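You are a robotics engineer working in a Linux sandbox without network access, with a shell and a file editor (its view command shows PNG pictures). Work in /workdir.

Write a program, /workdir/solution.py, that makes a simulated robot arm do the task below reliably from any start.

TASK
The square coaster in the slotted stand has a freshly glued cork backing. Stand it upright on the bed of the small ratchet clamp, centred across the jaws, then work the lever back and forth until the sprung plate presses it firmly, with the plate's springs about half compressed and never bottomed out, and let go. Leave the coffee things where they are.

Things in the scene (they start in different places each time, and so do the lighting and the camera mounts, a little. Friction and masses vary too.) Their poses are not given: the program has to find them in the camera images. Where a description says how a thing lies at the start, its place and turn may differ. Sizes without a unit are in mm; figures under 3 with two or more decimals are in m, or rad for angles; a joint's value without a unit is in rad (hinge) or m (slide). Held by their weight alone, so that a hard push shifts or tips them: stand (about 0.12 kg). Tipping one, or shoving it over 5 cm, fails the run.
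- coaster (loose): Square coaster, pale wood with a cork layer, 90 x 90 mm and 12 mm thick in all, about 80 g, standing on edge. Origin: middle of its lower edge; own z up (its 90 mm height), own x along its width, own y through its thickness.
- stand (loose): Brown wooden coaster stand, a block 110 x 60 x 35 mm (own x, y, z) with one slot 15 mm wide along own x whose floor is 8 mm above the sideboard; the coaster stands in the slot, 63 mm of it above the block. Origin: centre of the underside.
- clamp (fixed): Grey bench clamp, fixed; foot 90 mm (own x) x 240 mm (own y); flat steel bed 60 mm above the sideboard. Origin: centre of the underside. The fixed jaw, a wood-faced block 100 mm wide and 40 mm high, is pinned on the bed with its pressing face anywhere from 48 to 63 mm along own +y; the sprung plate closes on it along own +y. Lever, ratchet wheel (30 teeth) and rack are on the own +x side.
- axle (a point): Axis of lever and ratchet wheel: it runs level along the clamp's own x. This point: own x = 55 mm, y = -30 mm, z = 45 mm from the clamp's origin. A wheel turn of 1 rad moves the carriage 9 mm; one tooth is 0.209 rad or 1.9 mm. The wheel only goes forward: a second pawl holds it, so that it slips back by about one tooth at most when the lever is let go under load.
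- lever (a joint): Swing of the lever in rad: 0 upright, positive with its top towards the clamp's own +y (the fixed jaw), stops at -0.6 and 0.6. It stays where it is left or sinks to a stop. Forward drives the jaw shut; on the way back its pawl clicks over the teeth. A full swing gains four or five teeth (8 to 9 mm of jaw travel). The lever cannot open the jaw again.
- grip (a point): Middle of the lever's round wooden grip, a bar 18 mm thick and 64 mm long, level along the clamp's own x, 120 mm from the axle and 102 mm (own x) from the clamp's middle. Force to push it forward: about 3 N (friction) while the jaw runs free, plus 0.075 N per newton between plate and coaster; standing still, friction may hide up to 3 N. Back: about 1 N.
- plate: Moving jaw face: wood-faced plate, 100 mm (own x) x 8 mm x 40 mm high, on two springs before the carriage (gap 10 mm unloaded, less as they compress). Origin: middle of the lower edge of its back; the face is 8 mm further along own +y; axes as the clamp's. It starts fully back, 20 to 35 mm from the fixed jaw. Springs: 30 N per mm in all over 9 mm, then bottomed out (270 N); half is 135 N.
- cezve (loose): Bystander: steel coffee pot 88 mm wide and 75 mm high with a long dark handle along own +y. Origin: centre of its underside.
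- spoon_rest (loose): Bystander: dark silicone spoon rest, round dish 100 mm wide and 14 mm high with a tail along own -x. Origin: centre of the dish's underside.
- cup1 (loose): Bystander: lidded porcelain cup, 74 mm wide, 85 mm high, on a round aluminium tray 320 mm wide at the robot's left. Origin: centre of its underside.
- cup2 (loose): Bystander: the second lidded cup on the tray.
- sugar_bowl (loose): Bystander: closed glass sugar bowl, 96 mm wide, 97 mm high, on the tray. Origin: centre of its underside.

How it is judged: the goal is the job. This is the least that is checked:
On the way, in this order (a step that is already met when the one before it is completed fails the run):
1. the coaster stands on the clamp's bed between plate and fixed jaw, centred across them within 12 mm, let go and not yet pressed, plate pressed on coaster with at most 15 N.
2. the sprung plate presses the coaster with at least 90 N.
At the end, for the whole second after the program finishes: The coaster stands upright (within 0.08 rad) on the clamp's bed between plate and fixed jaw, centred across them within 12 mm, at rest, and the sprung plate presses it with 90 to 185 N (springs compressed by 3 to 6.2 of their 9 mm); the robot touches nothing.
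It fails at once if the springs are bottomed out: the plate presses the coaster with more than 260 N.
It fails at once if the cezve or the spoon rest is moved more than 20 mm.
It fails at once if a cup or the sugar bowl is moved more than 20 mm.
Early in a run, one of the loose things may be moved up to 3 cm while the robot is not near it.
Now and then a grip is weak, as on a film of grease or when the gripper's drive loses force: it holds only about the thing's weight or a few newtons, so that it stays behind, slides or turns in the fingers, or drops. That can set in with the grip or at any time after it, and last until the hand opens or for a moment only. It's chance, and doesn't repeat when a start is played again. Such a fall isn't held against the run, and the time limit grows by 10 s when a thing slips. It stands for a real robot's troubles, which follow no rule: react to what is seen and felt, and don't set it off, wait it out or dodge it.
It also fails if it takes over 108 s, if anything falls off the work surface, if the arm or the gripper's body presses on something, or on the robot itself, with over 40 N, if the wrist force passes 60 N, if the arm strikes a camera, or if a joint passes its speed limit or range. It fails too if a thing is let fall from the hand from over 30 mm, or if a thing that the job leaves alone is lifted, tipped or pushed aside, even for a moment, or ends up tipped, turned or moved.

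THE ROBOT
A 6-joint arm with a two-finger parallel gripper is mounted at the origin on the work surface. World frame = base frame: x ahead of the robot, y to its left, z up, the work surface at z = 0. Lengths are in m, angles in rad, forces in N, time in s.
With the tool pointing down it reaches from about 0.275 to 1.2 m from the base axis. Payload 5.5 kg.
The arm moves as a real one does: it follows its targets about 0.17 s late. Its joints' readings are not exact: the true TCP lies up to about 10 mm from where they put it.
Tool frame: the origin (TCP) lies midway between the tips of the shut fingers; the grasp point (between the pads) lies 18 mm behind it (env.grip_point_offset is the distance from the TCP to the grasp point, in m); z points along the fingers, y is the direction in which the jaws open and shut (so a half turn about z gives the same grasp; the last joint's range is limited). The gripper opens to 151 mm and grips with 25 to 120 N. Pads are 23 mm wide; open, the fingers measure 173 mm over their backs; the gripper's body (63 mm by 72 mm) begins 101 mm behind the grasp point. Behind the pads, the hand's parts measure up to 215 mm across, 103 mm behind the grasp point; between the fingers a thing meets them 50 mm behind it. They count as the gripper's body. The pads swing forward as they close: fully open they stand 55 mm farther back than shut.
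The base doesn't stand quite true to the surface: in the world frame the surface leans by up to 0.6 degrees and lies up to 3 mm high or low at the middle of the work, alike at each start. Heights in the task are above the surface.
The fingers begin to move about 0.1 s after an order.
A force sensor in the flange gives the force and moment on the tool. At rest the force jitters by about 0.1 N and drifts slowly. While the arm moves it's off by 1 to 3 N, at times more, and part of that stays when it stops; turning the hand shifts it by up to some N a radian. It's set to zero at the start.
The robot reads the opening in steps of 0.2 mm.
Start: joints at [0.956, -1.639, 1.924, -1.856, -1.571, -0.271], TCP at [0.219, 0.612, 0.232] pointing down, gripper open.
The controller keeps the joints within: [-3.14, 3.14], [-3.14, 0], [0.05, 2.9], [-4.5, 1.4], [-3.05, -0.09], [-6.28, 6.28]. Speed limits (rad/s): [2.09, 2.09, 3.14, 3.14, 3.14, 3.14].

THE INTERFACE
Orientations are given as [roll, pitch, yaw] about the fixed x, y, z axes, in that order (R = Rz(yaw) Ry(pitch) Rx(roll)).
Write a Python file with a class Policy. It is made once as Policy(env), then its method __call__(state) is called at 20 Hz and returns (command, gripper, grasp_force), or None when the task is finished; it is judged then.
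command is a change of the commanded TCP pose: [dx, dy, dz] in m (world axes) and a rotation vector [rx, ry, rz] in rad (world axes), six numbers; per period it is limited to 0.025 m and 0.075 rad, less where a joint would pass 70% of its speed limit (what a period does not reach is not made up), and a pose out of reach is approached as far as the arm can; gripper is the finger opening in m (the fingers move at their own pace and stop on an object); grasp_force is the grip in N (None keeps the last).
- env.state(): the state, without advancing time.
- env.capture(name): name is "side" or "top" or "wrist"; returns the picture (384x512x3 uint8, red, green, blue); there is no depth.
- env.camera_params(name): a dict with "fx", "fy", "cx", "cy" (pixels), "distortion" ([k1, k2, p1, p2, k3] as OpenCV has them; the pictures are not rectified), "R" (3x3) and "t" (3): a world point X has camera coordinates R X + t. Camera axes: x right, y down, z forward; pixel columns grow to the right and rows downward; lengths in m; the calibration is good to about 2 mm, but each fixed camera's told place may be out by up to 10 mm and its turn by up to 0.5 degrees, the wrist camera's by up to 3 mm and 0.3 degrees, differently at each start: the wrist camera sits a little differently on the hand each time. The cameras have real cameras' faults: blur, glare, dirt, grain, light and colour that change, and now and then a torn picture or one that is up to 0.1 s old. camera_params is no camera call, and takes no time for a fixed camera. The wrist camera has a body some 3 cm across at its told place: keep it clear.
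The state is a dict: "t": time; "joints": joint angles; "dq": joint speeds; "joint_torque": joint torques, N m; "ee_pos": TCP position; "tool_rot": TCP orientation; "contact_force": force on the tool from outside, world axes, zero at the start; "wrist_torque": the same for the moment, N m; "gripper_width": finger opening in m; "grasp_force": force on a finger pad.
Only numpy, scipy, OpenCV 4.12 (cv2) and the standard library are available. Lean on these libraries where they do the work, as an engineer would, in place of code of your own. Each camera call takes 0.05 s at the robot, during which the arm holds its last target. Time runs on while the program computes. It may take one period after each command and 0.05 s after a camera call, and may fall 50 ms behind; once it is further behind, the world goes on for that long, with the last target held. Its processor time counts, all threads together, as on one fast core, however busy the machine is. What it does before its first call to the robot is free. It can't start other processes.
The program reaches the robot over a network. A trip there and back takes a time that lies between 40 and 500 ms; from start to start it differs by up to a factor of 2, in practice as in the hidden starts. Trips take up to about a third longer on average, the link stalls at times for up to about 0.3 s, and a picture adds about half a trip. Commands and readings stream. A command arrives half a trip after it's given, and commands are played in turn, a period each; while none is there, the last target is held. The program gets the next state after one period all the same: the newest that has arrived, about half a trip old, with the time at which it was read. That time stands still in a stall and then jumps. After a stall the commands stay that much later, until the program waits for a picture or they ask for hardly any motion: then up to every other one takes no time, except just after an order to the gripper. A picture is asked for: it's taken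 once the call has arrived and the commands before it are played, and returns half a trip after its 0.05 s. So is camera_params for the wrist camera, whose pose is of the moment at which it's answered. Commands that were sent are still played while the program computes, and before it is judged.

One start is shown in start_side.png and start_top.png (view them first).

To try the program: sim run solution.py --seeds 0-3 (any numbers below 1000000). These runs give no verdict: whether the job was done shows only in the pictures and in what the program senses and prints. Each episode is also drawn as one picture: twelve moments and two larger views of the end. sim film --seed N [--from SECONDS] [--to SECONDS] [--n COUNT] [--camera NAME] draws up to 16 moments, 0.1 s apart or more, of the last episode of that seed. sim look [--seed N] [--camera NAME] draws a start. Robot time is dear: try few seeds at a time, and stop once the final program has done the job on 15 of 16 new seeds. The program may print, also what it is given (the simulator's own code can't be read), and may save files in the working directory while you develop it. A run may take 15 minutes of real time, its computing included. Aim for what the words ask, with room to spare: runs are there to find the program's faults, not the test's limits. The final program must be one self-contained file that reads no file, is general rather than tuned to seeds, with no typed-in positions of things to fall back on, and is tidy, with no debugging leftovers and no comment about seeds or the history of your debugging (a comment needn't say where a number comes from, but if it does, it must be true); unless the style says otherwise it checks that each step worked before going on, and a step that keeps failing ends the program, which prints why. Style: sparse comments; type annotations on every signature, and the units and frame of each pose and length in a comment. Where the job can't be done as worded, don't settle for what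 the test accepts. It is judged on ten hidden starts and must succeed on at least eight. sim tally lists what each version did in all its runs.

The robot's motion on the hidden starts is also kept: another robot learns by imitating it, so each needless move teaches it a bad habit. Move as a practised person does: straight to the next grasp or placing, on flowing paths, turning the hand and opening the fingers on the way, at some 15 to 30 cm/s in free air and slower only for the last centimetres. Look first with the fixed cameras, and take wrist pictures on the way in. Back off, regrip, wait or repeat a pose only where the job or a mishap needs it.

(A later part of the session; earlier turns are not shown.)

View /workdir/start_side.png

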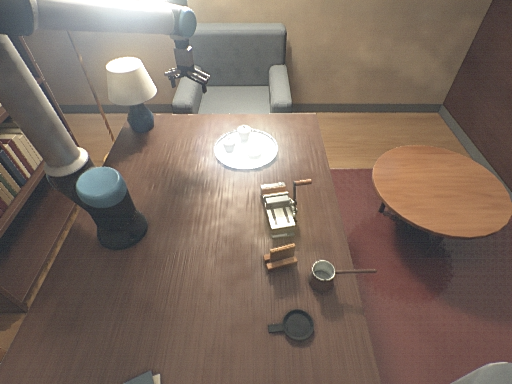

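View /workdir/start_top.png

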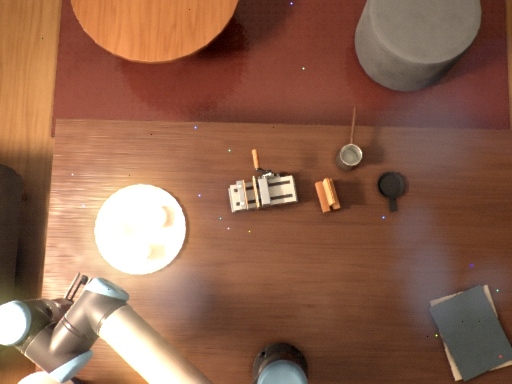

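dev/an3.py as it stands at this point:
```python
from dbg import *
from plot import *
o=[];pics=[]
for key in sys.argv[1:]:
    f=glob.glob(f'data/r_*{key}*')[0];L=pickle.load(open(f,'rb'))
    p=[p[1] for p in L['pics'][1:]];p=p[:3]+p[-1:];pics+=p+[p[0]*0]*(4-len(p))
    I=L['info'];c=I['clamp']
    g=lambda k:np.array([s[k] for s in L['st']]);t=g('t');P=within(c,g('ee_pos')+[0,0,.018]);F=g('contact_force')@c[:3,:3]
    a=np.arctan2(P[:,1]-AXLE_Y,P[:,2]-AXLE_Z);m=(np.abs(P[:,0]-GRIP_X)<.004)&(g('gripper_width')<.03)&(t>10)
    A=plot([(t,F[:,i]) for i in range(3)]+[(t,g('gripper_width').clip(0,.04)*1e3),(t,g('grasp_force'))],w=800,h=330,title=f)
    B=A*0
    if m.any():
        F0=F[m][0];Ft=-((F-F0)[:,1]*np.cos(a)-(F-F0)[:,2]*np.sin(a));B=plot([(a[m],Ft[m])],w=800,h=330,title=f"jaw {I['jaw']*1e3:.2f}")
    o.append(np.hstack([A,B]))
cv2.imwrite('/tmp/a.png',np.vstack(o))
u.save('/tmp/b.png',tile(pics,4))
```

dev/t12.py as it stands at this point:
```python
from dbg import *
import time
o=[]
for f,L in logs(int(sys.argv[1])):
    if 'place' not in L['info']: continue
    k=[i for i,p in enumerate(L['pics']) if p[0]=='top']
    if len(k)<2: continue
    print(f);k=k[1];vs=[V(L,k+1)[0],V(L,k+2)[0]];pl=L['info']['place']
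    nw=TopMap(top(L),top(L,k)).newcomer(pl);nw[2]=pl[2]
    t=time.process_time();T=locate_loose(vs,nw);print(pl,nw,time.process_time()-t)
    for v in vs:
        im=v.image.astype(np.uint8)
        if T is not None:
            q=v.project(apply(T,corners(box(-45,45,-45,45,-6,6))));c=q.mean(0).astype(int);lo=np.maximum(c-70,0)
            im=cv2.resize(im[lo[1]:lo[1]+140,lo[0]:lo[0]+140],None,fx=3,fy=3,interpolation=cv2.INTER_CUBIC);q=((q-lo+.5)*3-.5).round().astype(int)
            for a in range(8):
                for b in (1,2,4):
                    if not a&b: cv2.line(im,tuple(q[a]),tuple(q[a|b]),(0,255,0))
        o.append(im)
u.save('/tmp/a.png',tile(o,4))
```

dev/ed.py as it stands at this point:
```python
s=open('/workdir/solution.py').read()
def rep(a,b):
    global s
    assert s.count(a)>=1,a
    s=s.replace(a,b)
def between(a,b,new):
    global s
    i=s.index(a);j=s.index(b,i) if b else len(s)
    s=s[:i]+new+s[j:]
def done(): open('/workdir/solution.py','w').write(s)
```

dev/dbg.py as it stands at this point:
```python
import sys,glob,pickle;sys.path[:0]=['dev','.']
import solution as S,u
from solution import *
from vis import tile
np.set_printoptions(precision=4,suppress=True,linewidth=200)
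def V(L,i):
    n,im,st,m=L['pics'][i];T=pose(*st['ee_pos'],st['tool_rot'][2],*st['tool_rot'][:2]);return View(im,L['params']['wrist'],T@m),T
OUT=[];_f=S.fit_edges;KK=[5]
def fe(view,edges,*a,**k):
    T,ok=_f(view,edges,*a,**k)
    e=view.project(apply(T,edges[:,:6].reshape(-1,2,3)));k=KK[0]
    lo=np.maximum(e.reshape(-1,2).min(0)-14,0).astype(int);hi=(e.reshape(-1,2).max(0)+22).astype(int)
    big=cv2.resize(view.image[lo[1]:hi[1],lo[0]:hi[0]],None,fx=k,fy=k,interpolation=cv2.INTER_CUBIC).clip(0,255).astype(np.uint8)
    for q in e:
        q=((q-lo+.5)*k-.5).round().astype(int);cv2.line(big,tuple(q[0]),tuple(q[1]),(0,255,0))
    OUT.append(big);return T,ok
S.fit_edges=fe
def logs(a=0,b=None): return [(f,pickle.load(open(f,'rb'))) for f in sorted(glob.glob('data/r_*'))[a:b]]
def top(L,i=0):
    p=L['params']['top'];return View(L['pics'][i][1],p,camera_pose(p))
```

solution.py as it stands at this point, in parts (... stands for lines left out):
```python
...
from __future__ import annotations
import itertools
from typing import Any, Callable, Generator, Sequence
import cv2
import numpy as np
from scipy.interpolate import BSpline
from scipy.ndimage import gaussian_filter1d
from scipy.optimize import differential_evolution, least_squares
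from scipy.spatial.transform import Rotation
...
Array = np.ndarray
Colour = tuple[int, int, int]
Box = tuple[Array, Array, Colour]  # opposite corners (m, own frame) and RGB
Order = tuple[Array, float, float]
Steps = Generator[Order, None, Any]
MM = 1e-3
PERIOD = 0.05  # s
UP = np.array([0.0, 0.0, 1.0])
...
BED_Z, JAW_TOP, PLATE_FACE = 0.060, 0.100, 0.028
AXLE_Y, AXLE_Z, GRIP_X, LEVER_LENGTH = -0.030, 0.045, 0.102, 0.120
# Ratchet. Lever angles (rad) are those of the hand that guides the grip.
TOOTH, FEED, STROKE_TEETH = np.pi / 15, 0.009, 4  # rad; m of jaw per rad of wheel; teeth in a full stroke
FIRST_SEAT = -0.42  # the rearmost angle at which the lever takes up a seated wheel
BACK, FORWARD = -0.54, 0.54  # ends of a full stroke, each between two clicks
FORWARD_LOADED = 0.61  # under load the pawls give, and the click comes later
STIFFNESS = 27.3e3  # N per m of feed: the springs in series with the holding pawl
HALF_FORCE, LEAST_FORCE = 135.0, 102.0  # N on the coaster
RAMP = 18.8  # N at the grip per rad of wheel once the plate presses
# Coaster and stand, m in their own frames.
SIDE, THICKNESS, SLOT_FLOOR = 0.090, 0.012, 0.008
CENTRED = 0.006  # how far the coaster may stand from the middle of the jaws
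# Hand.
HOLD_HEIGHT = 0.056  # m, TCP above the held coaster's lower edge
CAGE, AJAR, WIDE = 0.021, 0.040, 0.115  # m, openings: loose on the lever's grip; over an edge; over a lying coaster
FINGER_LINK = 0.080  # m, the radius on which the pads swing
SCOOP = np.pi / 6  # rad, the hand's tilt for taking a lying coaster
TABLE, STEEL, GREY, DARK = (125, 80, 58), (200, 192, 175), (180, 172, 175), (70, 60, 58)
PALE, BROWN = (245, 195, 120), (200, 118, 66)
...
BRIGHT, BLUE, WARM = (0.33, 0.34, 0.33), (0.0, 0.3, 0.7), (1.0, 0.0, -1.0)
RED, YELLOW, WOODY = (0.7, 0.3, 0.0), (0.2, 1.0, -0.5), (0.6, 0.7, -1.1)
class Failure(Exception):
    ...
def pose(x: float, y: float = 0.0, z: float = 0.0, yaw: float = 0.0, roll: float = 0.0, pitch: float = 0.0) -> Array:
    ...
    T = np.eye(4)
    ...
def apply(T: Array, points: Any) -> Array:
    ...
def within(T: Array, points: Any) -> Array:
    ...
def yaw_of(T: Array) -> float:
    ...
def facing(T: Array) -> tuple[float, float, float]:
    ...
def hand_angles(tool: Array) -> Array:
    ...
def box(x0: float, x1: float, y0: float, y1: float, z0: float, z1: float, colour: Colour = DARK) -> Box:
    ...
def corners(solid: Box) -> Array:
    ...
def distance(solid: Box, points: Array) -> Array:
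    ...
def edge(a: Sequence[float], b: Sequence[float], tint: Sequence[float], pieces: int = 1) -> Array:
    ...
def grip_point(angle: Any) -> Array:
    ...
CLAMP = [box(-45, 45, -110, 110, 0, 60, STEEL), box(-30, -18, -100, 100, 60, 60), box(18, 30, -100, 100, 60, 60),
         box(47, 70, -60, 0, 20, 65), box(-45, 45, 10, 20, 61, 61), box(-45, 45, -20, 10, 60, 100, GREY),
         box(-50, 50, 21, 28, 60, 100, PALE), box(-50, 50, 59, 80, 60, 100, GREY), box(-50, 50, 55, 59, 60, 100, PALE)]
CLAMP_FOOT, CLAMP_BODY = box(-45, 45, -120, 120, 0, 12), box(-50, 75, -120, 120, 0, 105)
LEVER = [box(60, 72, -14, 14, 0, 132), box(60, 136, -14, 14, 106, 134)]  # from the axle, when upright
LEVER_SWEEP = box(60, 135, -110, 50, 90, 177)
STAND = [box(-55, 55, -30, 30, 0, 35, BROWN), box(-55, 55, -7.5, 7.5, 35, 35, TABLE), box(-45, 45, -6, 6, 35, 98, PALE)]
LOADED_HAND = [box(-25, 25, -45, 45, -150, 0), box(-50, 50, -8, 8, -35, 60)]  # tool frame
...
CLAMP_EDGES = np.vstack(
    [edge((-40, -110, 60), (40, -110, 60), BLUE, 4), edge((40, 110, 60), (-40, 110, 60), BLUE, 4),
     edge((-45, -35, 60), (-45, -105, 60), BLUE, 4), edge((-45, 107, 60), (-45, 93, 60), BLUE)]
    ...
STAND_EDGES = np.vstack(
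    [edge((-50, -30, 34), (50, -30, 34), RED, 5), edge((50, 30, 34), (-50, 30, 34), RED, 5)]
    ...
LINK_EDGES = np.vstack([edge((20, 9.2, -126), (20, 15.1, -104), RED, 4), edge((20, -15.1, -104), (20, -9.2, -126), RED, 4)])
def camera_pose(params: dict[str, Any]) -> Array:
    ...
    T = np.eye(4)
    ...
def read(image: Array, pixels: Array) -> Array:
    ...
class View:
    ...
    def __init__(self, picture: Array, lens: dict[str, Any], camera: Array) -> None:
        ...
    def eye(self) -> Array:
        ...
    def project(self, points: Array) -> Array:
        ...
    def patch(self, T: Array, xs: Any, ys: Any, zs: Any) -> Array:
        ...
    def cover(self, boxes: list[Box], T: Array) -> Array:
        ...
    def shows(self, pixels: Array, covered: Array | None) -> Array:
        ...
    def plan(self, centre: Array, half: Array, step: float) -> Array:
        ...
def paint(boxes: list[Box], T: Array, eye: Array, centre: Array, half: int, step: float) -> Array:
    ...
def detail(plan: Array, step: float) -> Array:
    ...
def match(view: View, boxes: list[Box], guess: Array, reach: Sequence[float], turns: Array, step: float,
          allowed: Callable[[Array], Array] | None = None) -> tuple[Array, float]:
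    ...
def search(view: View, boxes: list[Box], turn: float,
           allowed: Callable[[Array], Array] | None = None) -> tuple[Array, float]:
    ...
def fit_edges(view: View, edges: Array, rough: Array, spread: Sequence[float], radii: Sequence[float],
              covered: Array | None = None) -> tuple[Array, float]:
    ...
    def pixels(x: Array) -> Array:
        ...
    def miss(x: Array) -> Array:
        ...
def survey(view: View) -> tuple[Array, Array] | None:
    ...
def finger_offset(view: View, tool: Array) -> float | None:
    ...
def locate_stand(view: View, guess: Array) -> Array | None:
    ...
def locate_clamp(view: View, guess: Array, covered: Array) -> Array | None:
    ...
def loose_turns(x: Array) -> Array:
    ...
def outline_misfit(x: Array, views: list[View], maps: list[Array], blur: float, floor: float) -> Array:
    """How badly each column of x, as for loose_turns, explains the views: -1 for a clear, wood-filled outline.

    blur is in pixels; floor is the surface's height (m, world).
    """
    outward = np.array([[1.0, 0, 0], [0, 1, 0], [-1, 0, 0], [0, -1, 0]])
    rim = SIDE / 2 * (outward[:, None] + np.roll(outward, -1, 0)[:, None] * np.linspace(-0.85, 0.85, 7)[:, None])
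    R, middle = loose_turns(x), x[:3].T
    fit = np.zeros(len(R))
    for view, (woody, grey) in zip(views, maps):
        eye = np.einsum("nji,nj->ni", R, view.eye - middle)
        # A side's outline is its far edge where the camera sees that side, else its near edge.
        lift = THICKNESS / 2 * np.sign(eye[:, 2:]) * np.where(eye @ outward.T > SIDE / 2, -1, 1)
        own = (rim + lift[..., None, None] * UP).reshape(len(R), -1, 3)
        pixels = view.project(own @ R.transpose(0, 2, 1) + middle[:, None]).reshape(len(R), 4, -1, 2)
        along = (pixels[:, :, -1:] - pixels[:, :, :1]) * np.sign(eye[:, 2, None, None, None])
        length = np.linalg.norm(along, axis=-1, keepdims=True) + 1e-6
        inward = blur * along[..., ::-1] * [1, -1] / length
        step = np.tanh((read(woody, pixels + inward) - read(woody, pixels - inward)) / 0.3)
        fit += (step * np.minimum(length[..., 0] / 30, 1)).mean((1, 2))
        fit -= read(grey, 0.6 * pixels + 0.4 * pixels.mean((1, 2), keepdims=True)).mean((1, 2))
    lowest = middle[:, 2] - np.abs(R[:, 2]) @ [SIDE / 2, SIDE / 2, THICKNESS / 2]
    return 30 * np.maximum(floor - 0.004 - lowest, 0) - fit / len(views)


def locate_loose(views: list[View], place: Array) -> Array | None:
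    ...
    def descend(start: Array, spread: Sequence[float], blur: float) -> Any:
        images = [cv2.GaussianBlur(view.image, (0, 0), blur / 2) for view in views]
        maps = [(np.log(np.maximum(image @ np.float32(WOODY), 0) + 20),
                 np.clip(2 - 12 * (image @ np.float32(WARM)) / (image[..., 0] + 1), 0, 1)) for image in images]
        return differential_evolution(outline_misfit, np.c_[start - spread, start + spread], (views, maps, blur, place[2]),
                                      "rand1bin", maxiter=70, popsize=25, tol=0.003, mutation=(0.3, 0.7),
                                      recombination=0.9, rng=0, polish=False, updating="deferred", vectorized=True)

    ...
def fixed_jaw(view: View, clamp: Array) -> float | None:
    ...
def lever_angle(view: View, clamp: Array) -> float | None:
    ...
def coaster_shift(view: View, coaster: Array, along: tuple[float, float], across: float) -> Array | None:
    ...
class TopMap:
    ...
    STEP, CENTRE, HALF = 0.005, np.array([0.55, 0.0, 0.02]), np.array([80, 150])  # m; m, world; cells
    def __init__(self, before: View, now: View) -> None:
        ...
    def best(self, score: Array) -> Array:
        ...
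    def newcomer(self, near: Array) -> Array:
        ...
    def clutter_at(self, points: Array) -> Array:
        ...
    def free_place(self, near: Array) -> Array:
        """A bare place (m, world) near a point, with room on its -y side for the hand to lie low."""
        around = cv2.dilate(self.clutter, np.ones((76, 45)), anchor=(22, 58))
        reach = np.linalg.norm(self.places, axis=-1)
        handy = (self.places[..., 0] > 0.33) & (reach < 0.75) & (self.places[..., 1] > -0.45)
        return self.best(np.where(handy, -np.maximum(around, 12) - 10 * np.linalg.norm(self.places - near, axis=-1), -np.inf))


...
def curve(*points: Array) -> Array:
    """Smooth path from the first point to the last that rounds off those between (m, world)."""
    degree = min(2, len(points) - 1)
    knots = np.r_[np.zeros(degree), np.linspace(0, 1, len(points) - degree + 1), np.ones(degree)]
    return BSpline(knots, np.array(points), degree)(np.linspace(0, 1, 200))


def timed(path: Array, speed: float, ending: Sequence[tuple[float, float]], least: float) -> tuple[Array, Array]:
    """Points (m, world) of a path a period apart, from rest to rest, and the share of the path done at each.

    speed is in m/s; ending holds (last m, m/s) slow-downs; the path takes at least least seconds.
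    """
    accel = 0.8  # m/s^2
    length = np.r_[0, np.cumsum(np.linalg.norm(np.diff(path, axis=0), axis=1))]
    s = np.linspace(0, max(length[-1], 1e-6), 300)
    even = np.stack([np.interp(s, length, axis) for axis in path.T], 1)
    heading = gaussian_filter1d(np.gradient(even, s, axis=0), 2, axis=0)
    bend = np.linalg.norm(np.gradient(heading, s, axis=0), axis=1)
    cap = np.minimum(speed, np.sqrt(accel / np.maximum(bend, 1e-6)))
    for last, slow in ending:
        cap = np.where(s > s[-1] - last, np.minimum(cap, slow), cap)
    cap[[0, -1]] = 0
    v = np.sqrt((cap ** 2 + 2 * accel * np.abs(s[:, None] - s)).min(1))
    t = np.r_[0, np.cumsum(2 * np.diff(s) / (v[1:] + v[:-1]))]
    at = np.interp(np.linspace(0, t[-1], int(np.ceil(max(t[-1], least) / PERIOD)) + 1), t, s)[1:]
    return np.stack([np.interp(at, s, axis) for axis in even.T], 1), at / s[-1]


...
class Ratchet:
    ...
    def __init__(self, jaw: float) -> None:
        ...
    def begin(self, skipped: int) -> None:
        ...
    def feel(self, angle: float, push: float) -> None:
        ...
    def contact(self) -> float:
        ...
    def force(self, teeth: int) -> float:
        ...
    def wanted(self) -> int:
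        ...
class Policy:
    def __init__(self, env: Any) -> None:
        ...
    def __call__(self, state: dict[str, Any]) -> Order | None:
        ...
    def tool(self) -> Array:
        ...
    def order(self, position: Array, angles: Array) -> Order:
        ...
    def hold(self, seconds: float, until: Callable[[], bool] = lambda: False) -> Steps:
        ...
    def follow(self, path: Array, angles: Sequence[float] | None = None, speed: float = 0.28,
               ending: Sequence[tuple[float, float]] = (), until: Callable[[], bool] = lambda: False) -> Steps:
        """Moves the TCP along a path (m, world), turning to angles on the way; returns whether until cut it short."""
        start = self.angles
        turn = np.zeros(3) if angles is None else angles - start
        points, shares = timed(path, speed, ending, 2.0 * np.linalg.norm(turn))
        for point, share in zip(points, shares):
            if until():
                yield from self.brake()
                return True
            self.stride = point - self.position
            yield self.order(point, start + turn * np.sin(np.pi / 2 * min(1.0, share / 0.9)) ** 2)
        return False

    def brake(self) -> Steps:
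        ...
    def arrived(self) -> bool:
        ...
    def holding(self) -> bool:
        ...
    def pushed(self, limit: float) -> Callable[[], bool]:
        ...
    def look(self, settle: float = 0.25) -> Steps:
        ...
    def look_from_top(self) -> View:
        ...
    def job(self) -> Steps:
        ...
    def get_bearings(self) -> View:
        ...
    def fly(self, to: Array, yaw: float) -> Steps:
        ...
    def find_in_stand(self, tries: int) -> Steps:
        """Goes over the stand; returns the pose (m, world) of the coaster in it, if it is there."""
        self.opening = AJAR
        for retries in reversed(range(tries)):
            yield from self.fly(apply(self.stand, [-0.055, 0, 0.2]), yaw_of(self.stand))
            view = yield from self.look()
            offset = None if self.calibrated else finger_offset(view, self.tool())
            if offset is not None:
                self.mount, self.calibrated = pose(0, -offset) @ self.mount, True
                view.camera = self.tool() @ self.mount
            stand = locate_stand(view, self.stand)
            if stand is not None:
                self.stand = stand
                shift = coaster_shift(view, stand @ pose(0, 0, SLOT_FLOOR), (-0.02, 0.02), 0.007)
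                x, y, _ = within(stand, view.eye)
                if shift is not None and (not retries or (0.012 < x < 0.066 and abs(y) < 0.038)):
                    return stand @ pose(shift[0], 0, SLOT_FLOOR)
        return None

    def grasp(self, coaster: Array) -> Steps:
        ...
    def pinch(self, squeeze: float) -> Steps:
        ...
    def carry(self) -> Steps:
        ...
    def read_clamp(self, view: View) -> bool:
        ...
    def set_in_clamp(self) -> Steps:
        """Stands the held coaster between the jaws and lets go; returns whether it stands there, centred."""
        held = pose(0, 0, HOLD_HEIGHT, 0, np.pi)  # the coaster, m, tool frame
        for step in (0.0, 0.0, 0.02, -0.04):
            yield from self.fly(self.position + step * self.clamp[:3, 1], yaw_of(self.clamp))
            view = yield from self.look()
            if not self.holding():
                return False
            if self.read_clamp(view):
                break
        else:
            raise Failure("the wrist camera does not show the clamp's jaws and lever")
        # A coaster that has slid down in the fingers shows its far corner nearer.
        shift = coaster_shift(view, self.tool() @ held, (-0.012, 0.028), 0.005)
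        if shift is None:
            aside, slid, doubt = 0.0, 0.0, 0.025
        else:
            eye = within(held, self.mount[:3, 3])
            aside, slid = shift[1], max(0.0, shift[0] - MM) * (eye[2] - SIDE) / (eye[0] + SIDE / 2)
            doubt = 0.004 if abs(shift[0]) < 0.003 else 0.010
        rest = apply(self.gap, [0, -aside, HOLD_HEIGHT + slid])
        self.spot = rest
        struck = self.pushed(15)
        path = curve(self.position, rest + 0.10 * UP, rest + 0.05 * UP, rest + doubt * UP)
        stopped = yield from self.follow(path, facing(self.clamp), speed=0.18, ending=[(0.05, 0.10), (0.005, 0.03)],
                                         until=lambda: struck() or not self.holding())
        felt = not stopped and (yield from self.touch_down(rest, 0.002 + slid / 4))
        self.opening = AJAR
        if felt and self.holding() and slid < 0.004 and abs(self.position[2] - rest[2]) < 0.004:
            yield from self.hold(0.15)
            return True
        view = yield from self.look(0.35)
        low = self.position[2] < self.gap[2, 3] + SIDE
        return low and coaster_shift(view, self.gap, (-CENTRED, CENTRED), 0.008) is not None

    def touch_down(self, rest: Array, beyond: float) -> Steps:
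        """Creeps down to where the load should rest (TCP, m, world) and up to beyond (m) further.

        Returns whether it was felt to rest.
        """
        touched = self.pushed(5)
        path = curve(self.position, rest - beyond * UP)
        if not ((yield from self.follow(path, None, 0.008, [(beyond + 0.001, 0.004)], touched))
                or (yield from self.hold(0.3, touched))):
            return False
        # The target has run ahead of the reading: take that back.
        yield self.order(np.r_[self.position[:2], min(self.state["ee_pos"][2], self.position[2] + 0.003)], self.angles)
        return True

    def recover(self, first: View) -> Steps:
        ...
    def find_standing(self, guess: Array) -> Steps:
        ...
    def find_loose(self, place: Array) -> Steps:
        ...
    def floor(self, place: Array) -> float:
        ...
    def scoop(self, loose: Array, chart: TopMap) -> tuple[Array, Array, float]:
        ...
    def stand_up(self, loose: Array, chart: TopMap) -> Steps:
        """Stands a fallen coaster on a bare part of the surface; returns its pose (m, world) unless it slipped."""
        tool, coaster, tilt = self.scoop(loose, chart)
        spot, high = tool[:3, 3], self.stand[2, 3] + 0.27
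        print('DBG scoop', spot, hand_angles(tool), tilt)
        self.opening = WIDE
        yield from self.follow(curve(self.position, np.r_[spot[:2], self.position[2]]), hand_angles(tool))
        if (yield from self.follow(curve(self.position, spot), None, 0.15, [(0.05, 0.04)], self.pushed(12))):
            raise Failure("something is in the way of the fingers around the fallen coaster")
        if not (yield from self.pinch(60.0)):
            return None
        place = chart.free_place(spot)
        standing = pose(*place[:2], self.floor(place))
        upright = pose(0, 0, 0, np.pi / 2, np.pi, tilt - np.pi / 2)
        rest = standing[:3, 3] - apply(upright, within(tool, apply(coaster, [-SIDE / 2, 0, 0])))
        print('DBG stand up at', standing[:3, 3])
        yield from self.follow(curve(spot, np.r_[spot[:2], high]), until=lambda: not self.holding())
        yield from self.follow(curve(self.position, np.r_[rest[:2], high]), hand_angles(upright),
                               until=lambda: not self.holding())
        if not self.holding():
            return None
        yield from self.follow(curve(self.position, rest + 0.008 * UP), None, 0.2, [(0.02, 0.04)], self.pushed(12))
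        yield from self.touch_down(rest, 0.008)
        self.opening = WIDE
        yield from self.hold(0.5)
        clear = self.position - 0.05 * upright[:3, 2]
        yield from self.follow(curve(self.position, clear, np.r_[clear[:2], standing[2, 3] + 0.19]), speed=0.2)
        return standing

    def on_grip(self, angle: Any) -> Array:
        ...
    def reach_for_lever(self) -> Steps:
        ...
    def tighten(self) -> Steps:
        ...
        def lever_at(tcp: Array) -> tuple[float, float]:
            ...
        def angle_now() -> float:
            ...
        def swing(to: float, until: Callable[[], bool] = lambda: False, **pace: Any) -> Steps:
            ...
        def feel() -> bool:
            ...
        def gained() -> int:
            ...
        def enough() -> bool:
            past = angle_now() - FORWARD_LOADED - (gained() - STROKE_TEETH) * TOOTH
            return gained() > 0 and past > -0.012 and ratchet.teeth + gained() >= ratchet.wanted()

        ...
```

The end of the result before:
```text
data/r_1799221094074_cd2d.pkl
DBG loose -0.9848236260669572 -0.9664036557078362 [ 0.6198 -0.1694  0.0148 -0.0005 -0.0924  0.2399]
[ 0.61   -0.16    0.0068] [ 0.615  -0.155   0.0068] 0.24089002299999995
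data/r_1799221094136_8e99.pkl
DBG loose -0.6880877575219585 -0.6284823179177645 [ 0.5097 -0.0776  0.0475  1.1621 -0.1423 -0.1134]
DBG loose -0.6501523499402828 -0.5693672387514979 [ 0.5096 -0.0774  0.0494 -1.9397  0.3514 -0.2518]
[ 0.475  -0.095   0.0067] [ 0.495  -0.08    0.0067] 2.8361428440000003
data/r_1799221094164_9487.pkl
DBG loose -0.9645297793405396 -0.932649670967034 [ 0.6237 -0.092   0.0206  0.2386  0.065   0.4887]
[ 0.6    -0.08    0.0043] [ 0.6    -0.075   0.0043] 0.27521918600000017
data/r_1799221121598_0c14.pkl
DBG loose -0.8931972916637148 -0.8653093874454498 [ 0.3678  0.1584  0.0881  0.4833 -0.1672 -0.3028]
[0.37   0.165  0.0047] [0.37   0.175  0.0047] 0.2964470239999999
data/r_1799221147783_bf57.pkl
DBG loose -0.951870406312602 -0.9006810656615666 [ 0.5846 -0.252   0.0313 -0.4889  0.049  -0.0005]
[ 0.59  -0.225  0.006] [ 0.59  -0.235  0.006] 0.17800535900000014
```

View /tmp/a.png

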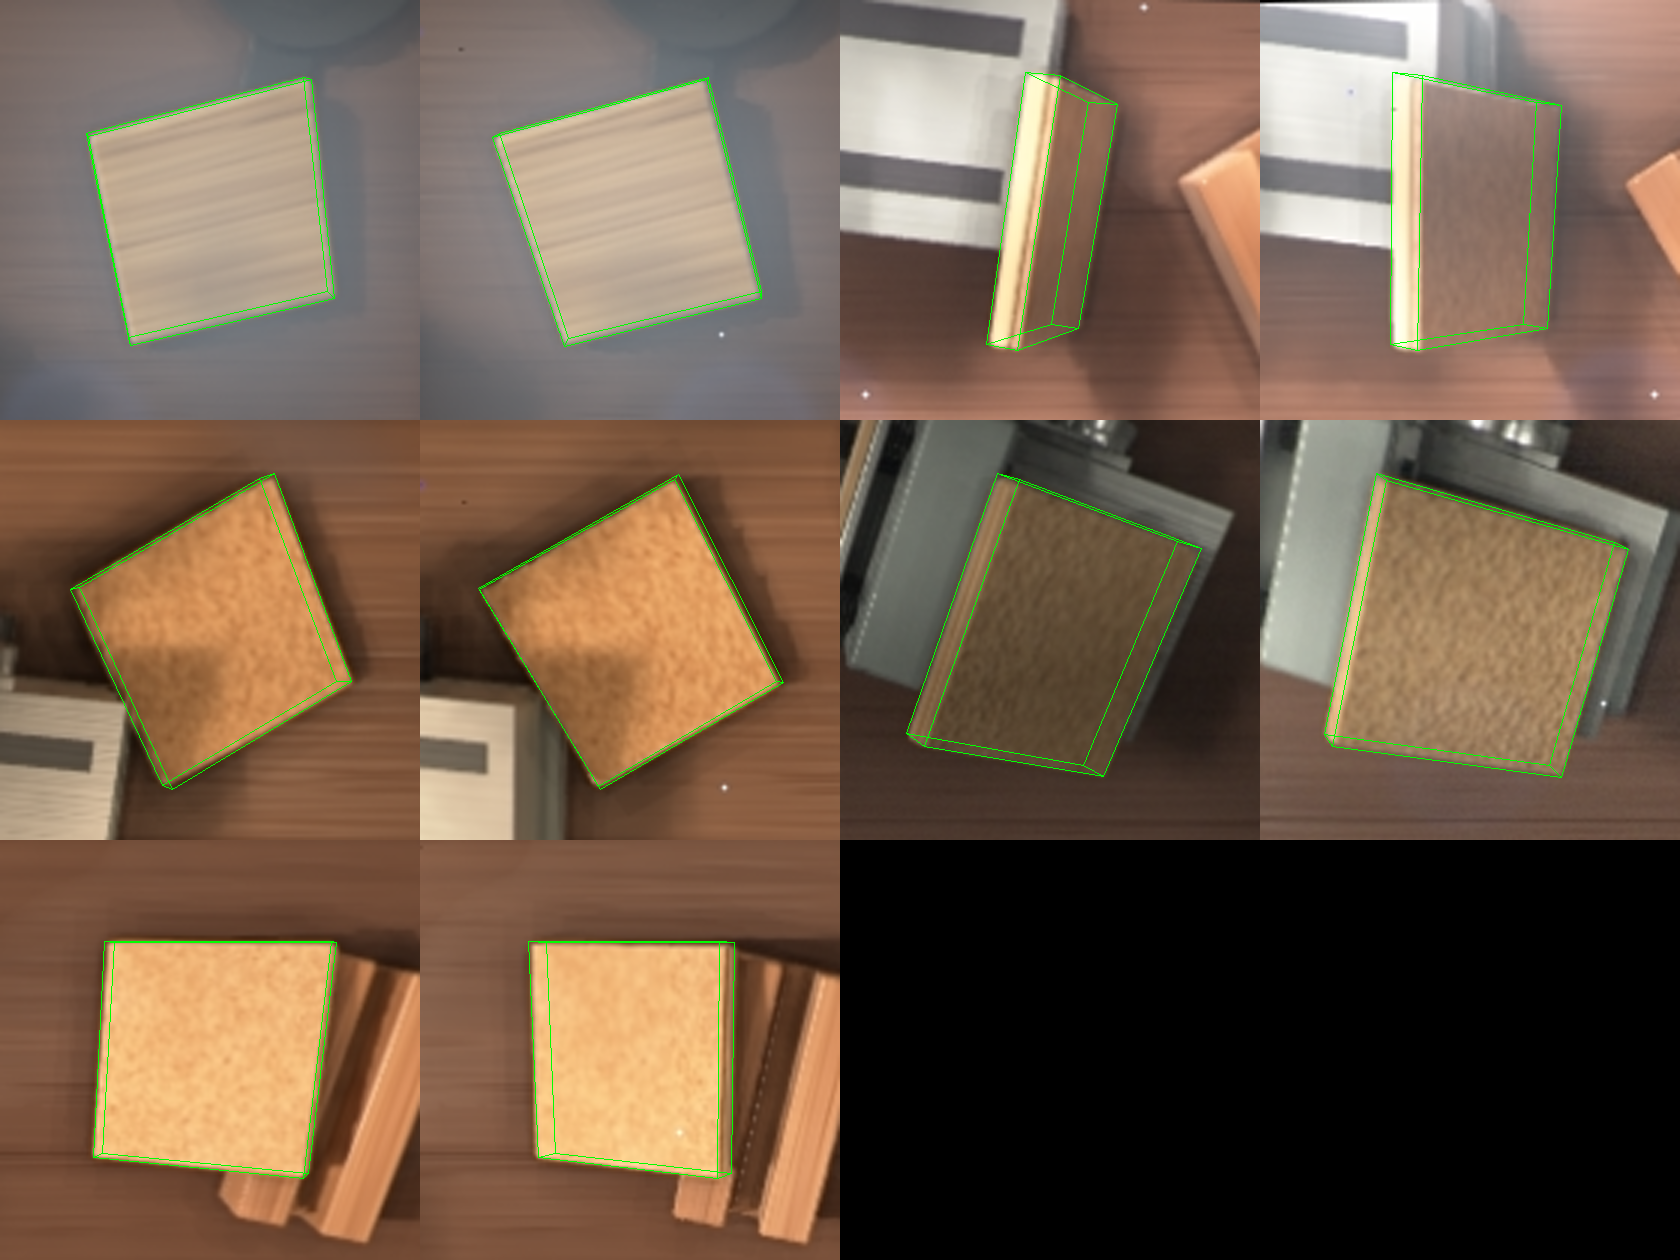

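```bash
cd /workdir; sed -i 's/maxiter=70, popsize=25, tol=0.003,/maxiter=70, popsize=25, tol=0.0005,/' solution.py; echo transit > dev/fault; sim run dev/wrap.py --seeds 16-18 | grep -vE "DBG (survey|links|lever|jaw|clamp)"
```

```text
seed 16: ran (19.68 s, 2.68 s of it while the program computed)
  peaks (forces smoothed over 0.04 s; joint_speed as a share of its limit): {'wrist_N': 11.97, 'joint_speed': 0.38}
  printed:
    /workdir/data/r_1799221287927_a8f4.pkl
    DBG stand 0.6122409701347351 1.0 [ 0.4917 -0.1883  0.0065] [0.036  0.0103 0.4169]
    DBG corner 0.007 -0.0005 0.7672033244533495
    INJECT transit 7.3583
    The coaster is not where it should be: looking for it.
    DBG loose -0.699429560352915 -0.440996913505452 [ 0.4762 -0.0119  0.0652 -0.723   1.5369 -0.15  ]
    DBG loose -0.699280859636409 -0.46828671799240895 [ 0.4728 -0.0044  0.0899  0.7445 -1.3611 -0.4875]
    DBG loose -0.6965923080653218 -0.44119724632972585 [ 0.4761 -0.0119  0.0652 -0.7252  1.536  -0.1479]
    DBG loose -0.6997039077271309 -0.46138656535185874 [ 0.4729 -0.0045  0.0894  0.729  -1.3685 -0.4908]
    Giving up: the coaster lies where the fingers cannot get around it.
    job ended 15.6833
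seed 17: ran (58.46 s, 0.62 s of it while the program computed)
  peaks (forces smoothed over 0.04 s; joint_speed as a share of its limit): {'wrist_N': 45.44, 'joint_speed': 0.66}
  printed:
    /workdir/data/r_1799221287861_2b7d.pkl
    DBG stand 0.614417552947998 0.8888888888888888 [ 0.4493 -0.3382  0.0044] [0.029  0.0313 0.4189]
    DBG corner 0.005 0.001 0.36074026281702526
    INJECT transit 8.15
    The coaster is not where it should be: looking for it.
    DBG loose -0.9201934837869236 -0.8792165858404977 [ 0.6148 -0.0879  0.0393  0.5834  0.4102  0.6254]
    DBG scoop [ 0.6083 -0.0786  0.0232] [ 2.1931 -0.     -0.0082] 0.7130436001582658
    DBG stand up at [0.36   0.015  0.0044]
    DBG corner 0.0035 0.0055 0.4043856265674388
    DBG corner -0.001 0.0 0.3997438408602452
    DBG corner 0.002 0.002 0.3640321073248146
    DBG 10 10 seen 54.100000000000364 felt 54.23500000000037 0.5369938351213932 [0.3138 1.7304 0.4754]
    Done: the plate presses the coaster with about 126 N.
    job ended 55.6833
seed 18: ran (57.78 s, 0.46 s of it while the program computed)
  peaks (forces smoothed over 0.04 s; joint_speed as a share of its limit): {'wrist_N': 25.33, 'joint_speed': 0.55}
  printed:
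    /workdir/data/r_1799221287864_bad0.pkl
    DBG stand 0.6571362018585205 0.8888888888888888 [ 0.5482 -0.318   0.0067] [0.0444 0.0266 0.4166]
    DBG corner 0.007 0.001 0.3105377740675884
    INJECT transit 8.0083
    The coaster is not where it should be: looking for it.
    DBG loose -0.9848889399852071 -0.9652062175529343 [ 0.6194 -0.1701  0.0149 -0.0195 -0.1048  0.0323]
    DBG scoop [ 0.6404 -0.1697  0.0024] [ 0.021   0.4194 -0.025 ] 0.5235987755982988
    DBG stand up at [ 0.34   -0.17    0.0067]
    DBG corner 0.0 0.002 0.20711627976435576
    DBG corner 0.0 0.001 0.3732414322249061
    DBG 11 11 seen 56.600000000000435 felt 56.78000000000044 0.5593634024262428 [-0.1208  0.8451  1.4504]
    Done: the plate presses the coaster with about 108 N.
    job ended 55.025
seed 16 drawn, picture: /workdir/pics/film_34_16.png
seed 17 drawn, picture: /workdir/pics/film_34_17.png
seed 18 drawn, picture: /workdir/pics/film_34_18.png
3 run
```

```bash
cd /workdir; sim film --seed 17 --from 16 --to 44 --n 16; python3 dev/an3.py 2b7d bad0; cp /tmp/a.png /tmp/c.png; python3 dev/t12.py -3 | grep -v DBG
```

View /tmp/c.png

View /workdir/pics/film_34_16.png

```text
picture: /workdir/pics/part_0_17.png
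data/r_1799221287861_2b7d.pkl
[ 0.59   -0.07    0.0044] [ 0.59   -0.07    0.0044] 0.4355382779999999
data/r_1799221287864_bad0.pkl
[ 0.615  -0.155   0.0067] [ 0.615  -0.155   0.0067] 0.29498253399999985
data/r_1799221287927_a8f4.pkl
[ 0.465  -0.025   0.0065] [ 0.465  -0.025   0.0065] 3.248911478
```

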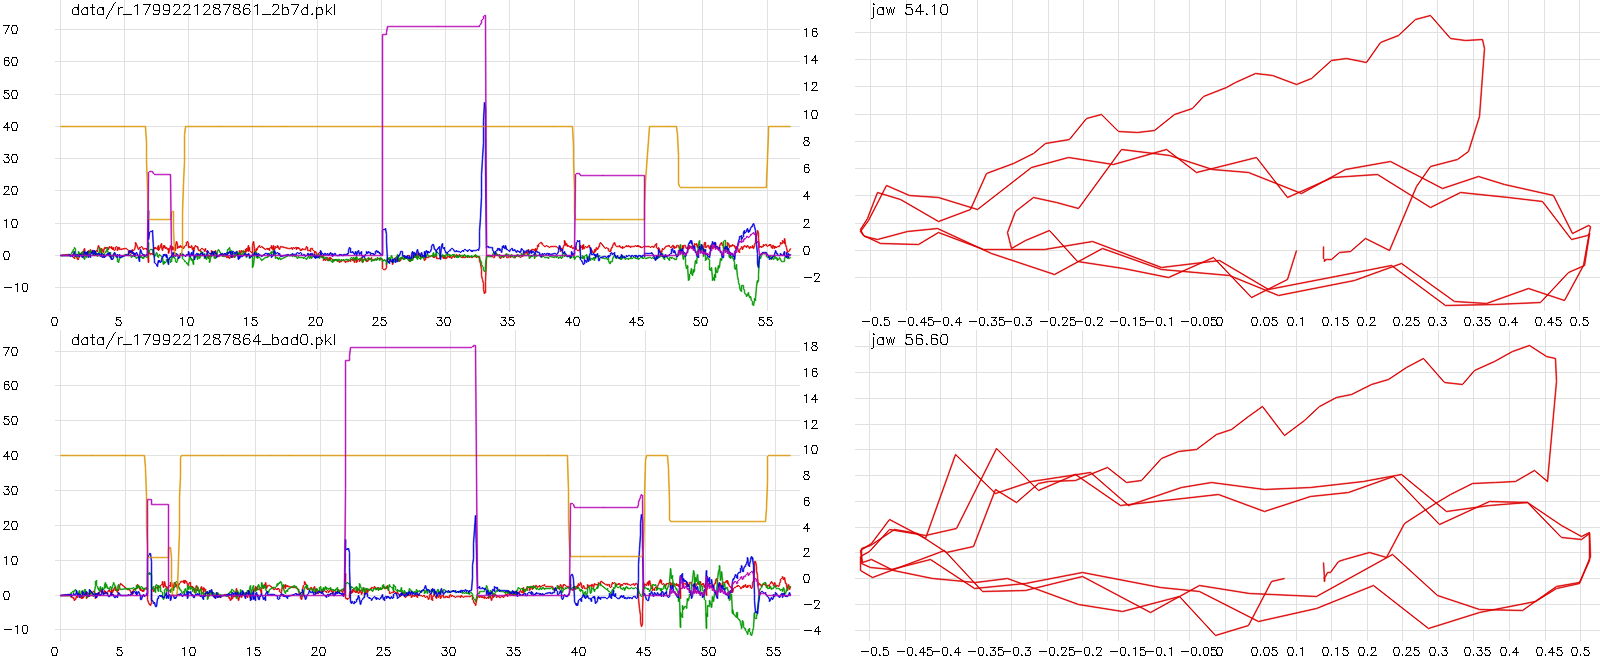

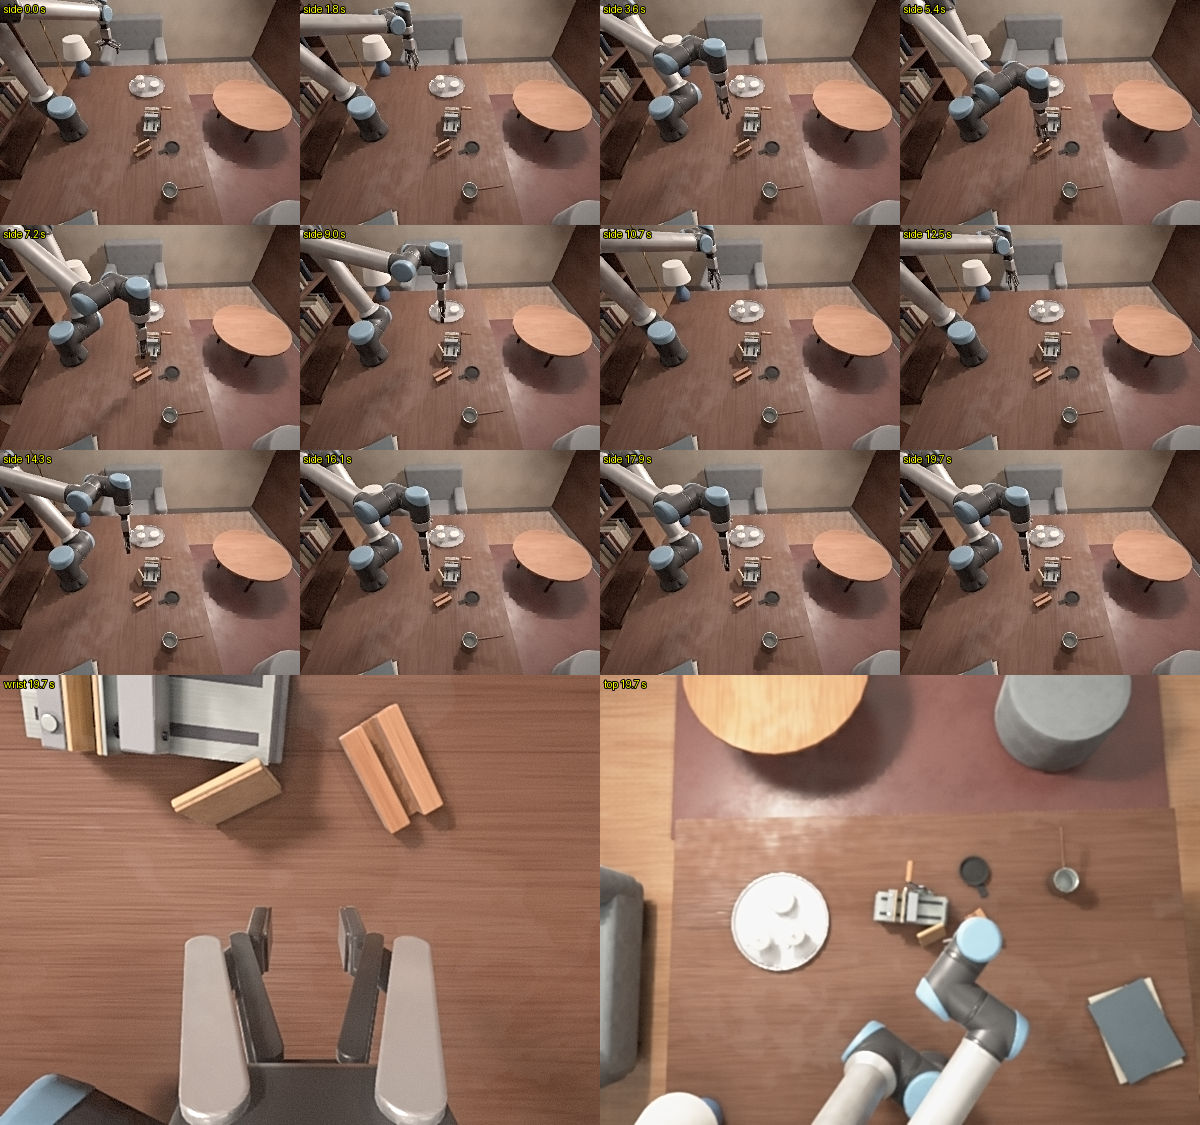

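View /workdir/pics/part_0_17.png

View /tmp/a.png

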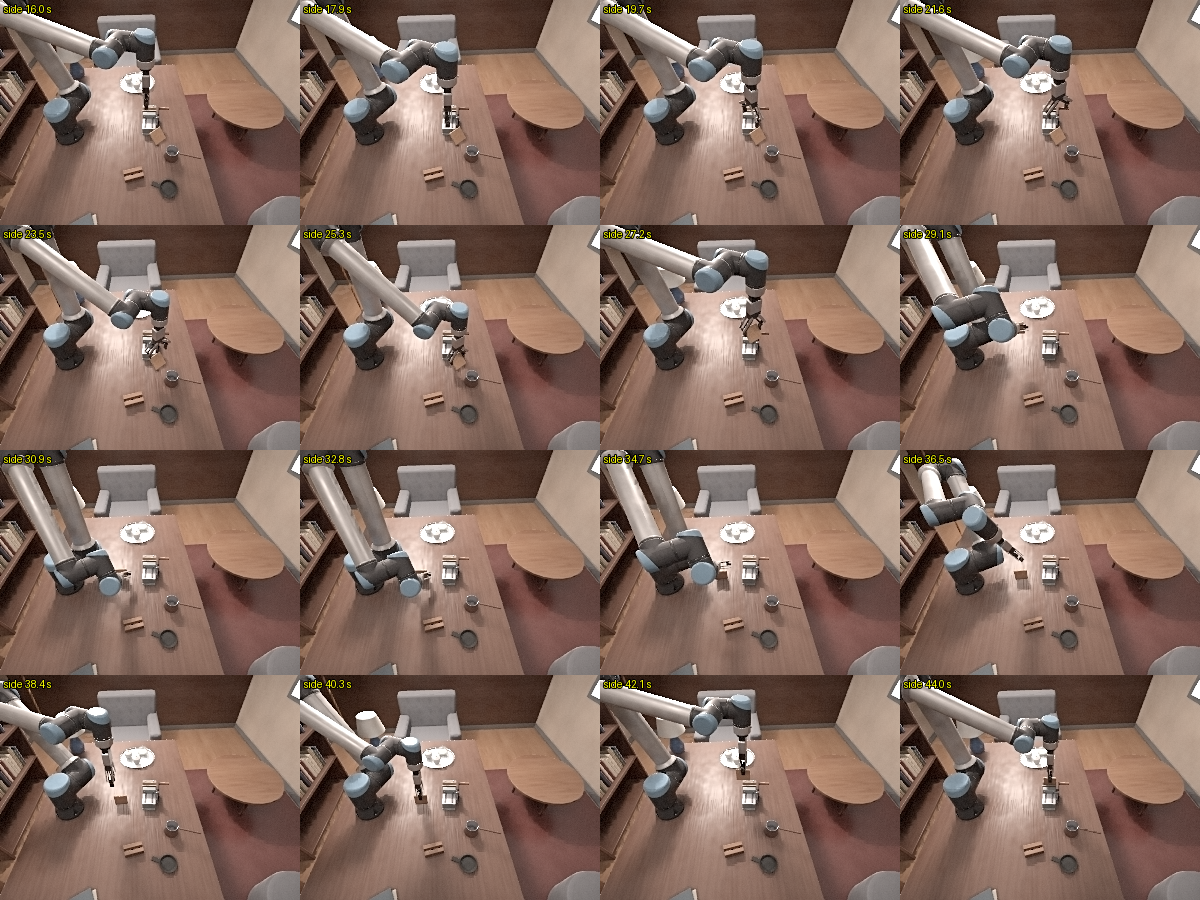

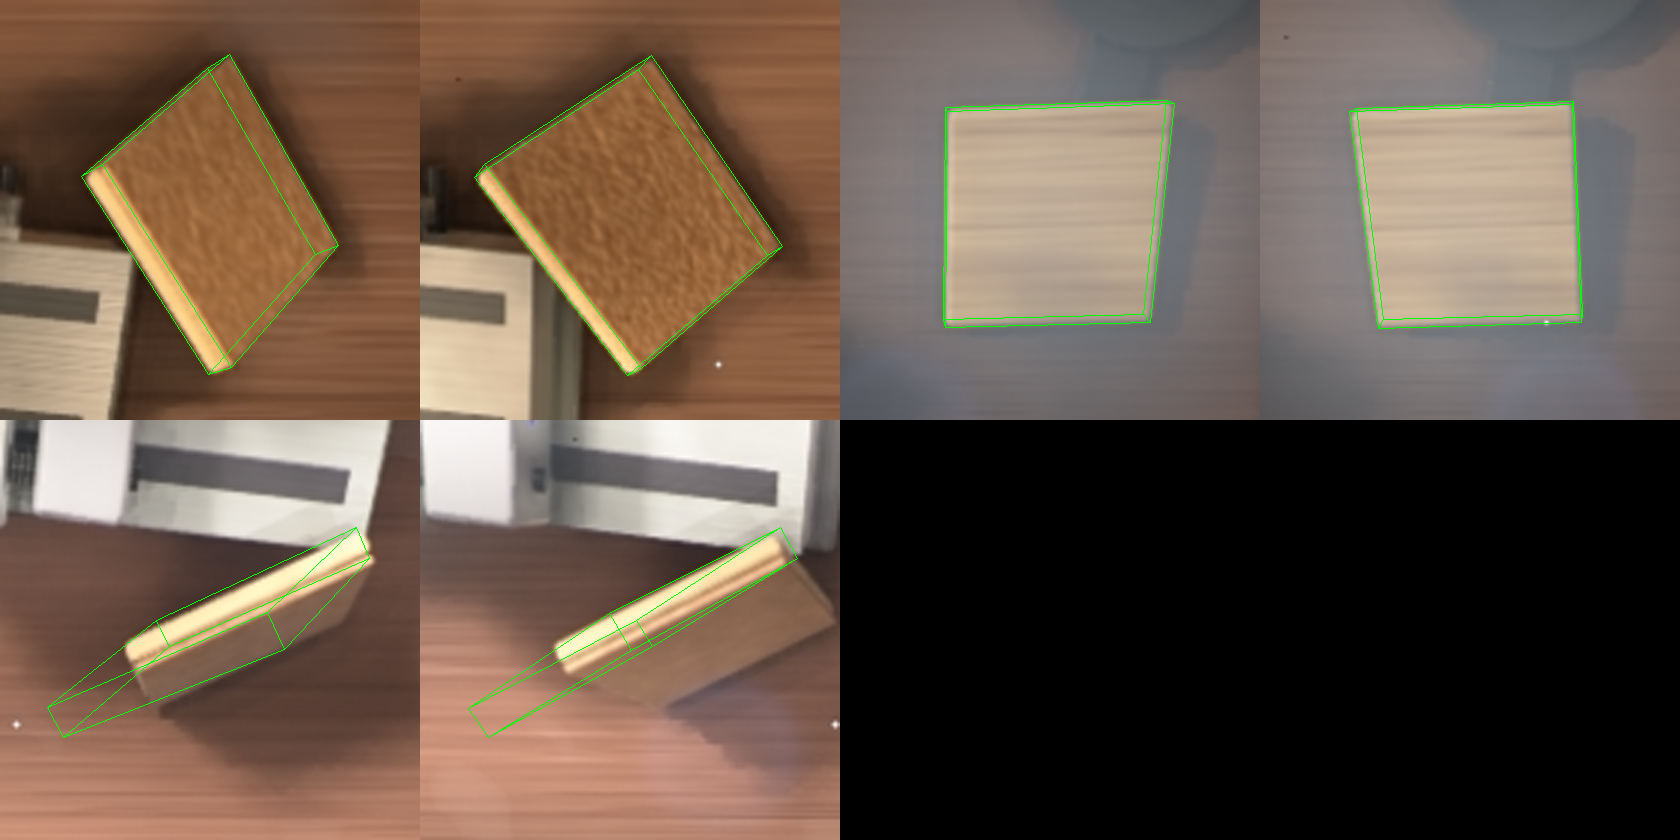

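```bash
cd /workdir; python3 - <<'E'
import sys;sys.path.insert(0,'dev')
from ed import *
rep("    return 30 * np.maximum(floor - 0.004 - lowest, 0) - fit / len(views)","""    askew = np.abs(R[:, 2, :2]).min(1)  # at rest, one pair of edges is about level
    return 30 * np.maximum(floor - 0.004 - lowest, 0) + 2 * np.maximum(askew - 0.15, 0) - fit / len(views)""")
rep("HALF_FORCE, LEAST_FORCE = 135.0, 102.0","HALF_FORCE, LEAST_FORCE = 137.0, 103.0")
rep("gained() > 0 and past > -0.012 and","gained() > 0 and -0.012 < past < 0.03 and")
rep("def touch_down(self, rest: Array, beyond: float)","def touch_down(self, rest: Array, early: float, beyond: float)")
rep("""and up to beyond (m) further.

        Returns""","""and up to beyond (m) further.

        Goes slowest from early (m) above that. Returns""")
rep("[(beyond + 0.001, 0.004)]","[(early + beyond, 0.0035)]")
rep("self.touch_down(rest, 0.002 + slid / 4)","self.touch_down(rest, 0.4 * doubt, 0.002 + slid / 4)");rep("self.touch_down(rest, 0.008)","self.touch_down(rest, 0.008, 0.008)")
rep("(self.places[..., 0] > 0.33) & (reach < 0.75)","(self.places[..., 0] > 0.36) & (reach < 0.75)")
rep("abs(y) < 0.038","abs(y) < 0.045")
between("        points, shares = timed(","    def brake",'''        points, turned = timed(path, speed, ending, np.linalg.norm(turn))
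        for point, share in zip(points, turned):
            if until():
                yield from self.brake()
                return True
            self.stride = point - self.position
            yield self.order(point, start + share * turn)
        return False

''')
between("def timed(","    accel =",'''def timed(path: Array, speed: float, ending: Sequence[tuple[float, float]], turn: float) -> tuple[Array, Array]:
    """Points (m, world) of a path a period apart, from rest to rest, and the share of a turn (rad) made at each.

    speed is in m/s; ending holds slow-downs, each as (last m, m/s).
    """
''')
rep("    accel = 0.8  # m/s^2\n","    accel, spin = 0.8, 1.0  # m/s^2; rad/s\n")
between("    cap = np.minimum(speed, np.sqrt","    for last, slow",'''    turned = np.sin(np.pi / 2 * np.minimum(s / s[-1] / 0.9, 1)) ** 2
    cap = np.minimum(speed, np.sqrt(accel / np.maximum(bend, 1e-6)))
    cap = np.minimum(cap, spin / np.maximum(turn * np.gradient(turned, s), 1e-6))
''')
rep("int(np.ceil(max(t[-1], least) / PERIOD))","int(np.ceil(t[-1] / PERIOD))");rep("for axis in even.T], 1), at / s[-1]","for axis in even.T], 1), np.interp(at, s, turned)")
done()
E
python3 dev/t12.py -1 | tail -5
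python3 - <<'E'
import sys;sys.path.insert(0,'dev')
from dbg import *
for f,L in logs(9,14):
    for n,im,st,m in L['pics'][1:3]:
        t=np.array([s['t'] for s in L['st']]);P=np.array([s['ee_pos'] for s in L['st']]);k=np.searchsorted(t,st['t'])
        fin=P[min(k+1,len(P)-1)]
        print([(round(t[i]-st['t'],2),round(float(np.linalg.norm(P[i]-fin))*1e3,2)) for i in range(k-3,k+1)], round(float(np.linalg.norm(st['ee_pos']-fin))*1e3,2))
E
```

```text
DBG loose -0.6874389498035974 -0.6352976155376229 [ 0.4689 -0.0234  0.047  -0.7987  1.7631  0.4207]
DBG loose -0.694036695889245 -0.6352600312562853 [ 0.4688 -0.0232  0.0471  0.4988 -1.0986  0.4301]
DBG loose -0.6199031063271481 -0.4811091701385566 [ 0.4757 -0.0179  0.0536 -0.7423  1.567   0.5336]
DBG loose -0.6245602410034106 -0.6200163425553462 [ 0.4695 -0.0231  0.0519  0.505  -1.1026  0.4324]
[ 0.465  -0.025   0.0065] [ 0.465  -0.025   0.0065] 3.134458443
[(np.float64(-0.42), 21.97), (np.float64(-0.36), 13.42), (np.float64(-0.31), 8.23), (np.float64(0.12), 0.03)] 0.18
[(np.float64(-0.45), 21.7), (np.float64(-0.41), 15.36), (np.float64(-0.35), 8.71), (np.float64(0.04), 0.02)] 0.08
[(np.float64(-0.49), 50.69), (np.float64(-0.43), 37.11), (np.float64(-0.41), 31.87), (np.float64(0.05), 0.06)] 0.28
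[(np.float64(-0.42), 20.71), (np.float64(-0.38), 13.48), (np.float64(-0.34), 9.75), (np.float64(0.04), 0.04)] 0.09
[(np.float64(-0.44), 48.11), (np.float64(-0.39), 36.4), (np.float64(-0.35), 27.83), (np.float64(0.09), 0.09)] 0.53
[(np.float64(-0.38), 14.33), (np.float64(-0.33), 8.74), (np.float64(-0.28), 4.95), (np.float64(0.04), 0.04)] 0.1
[(np.float64(-0.38), 33.25), (np.float64(-0.34), 25.01), (np.float64(-0.28), 15.63), (np.float64(0.06), 0.13)] 0.41
[(np.float64(-0.43), 44.56), (np.float64(-0.38), 33.42), (np.float64(-0.33), 23.81), (np.float64(0.06), 0.09)] 0.39
[(np.float64(-0.46), 45.72), (np.float64(-0.42), 36.14), (np.float64(-0.36), 24.55), (np.float64(0.09), 0.11)] 0.42
[(np.float64(-0.43), 22.05), (np.float64(-0.38), 13.43), (np.float64(-0.33), 8.9), (np.float64(0.12), 0.02)] 0.12
```

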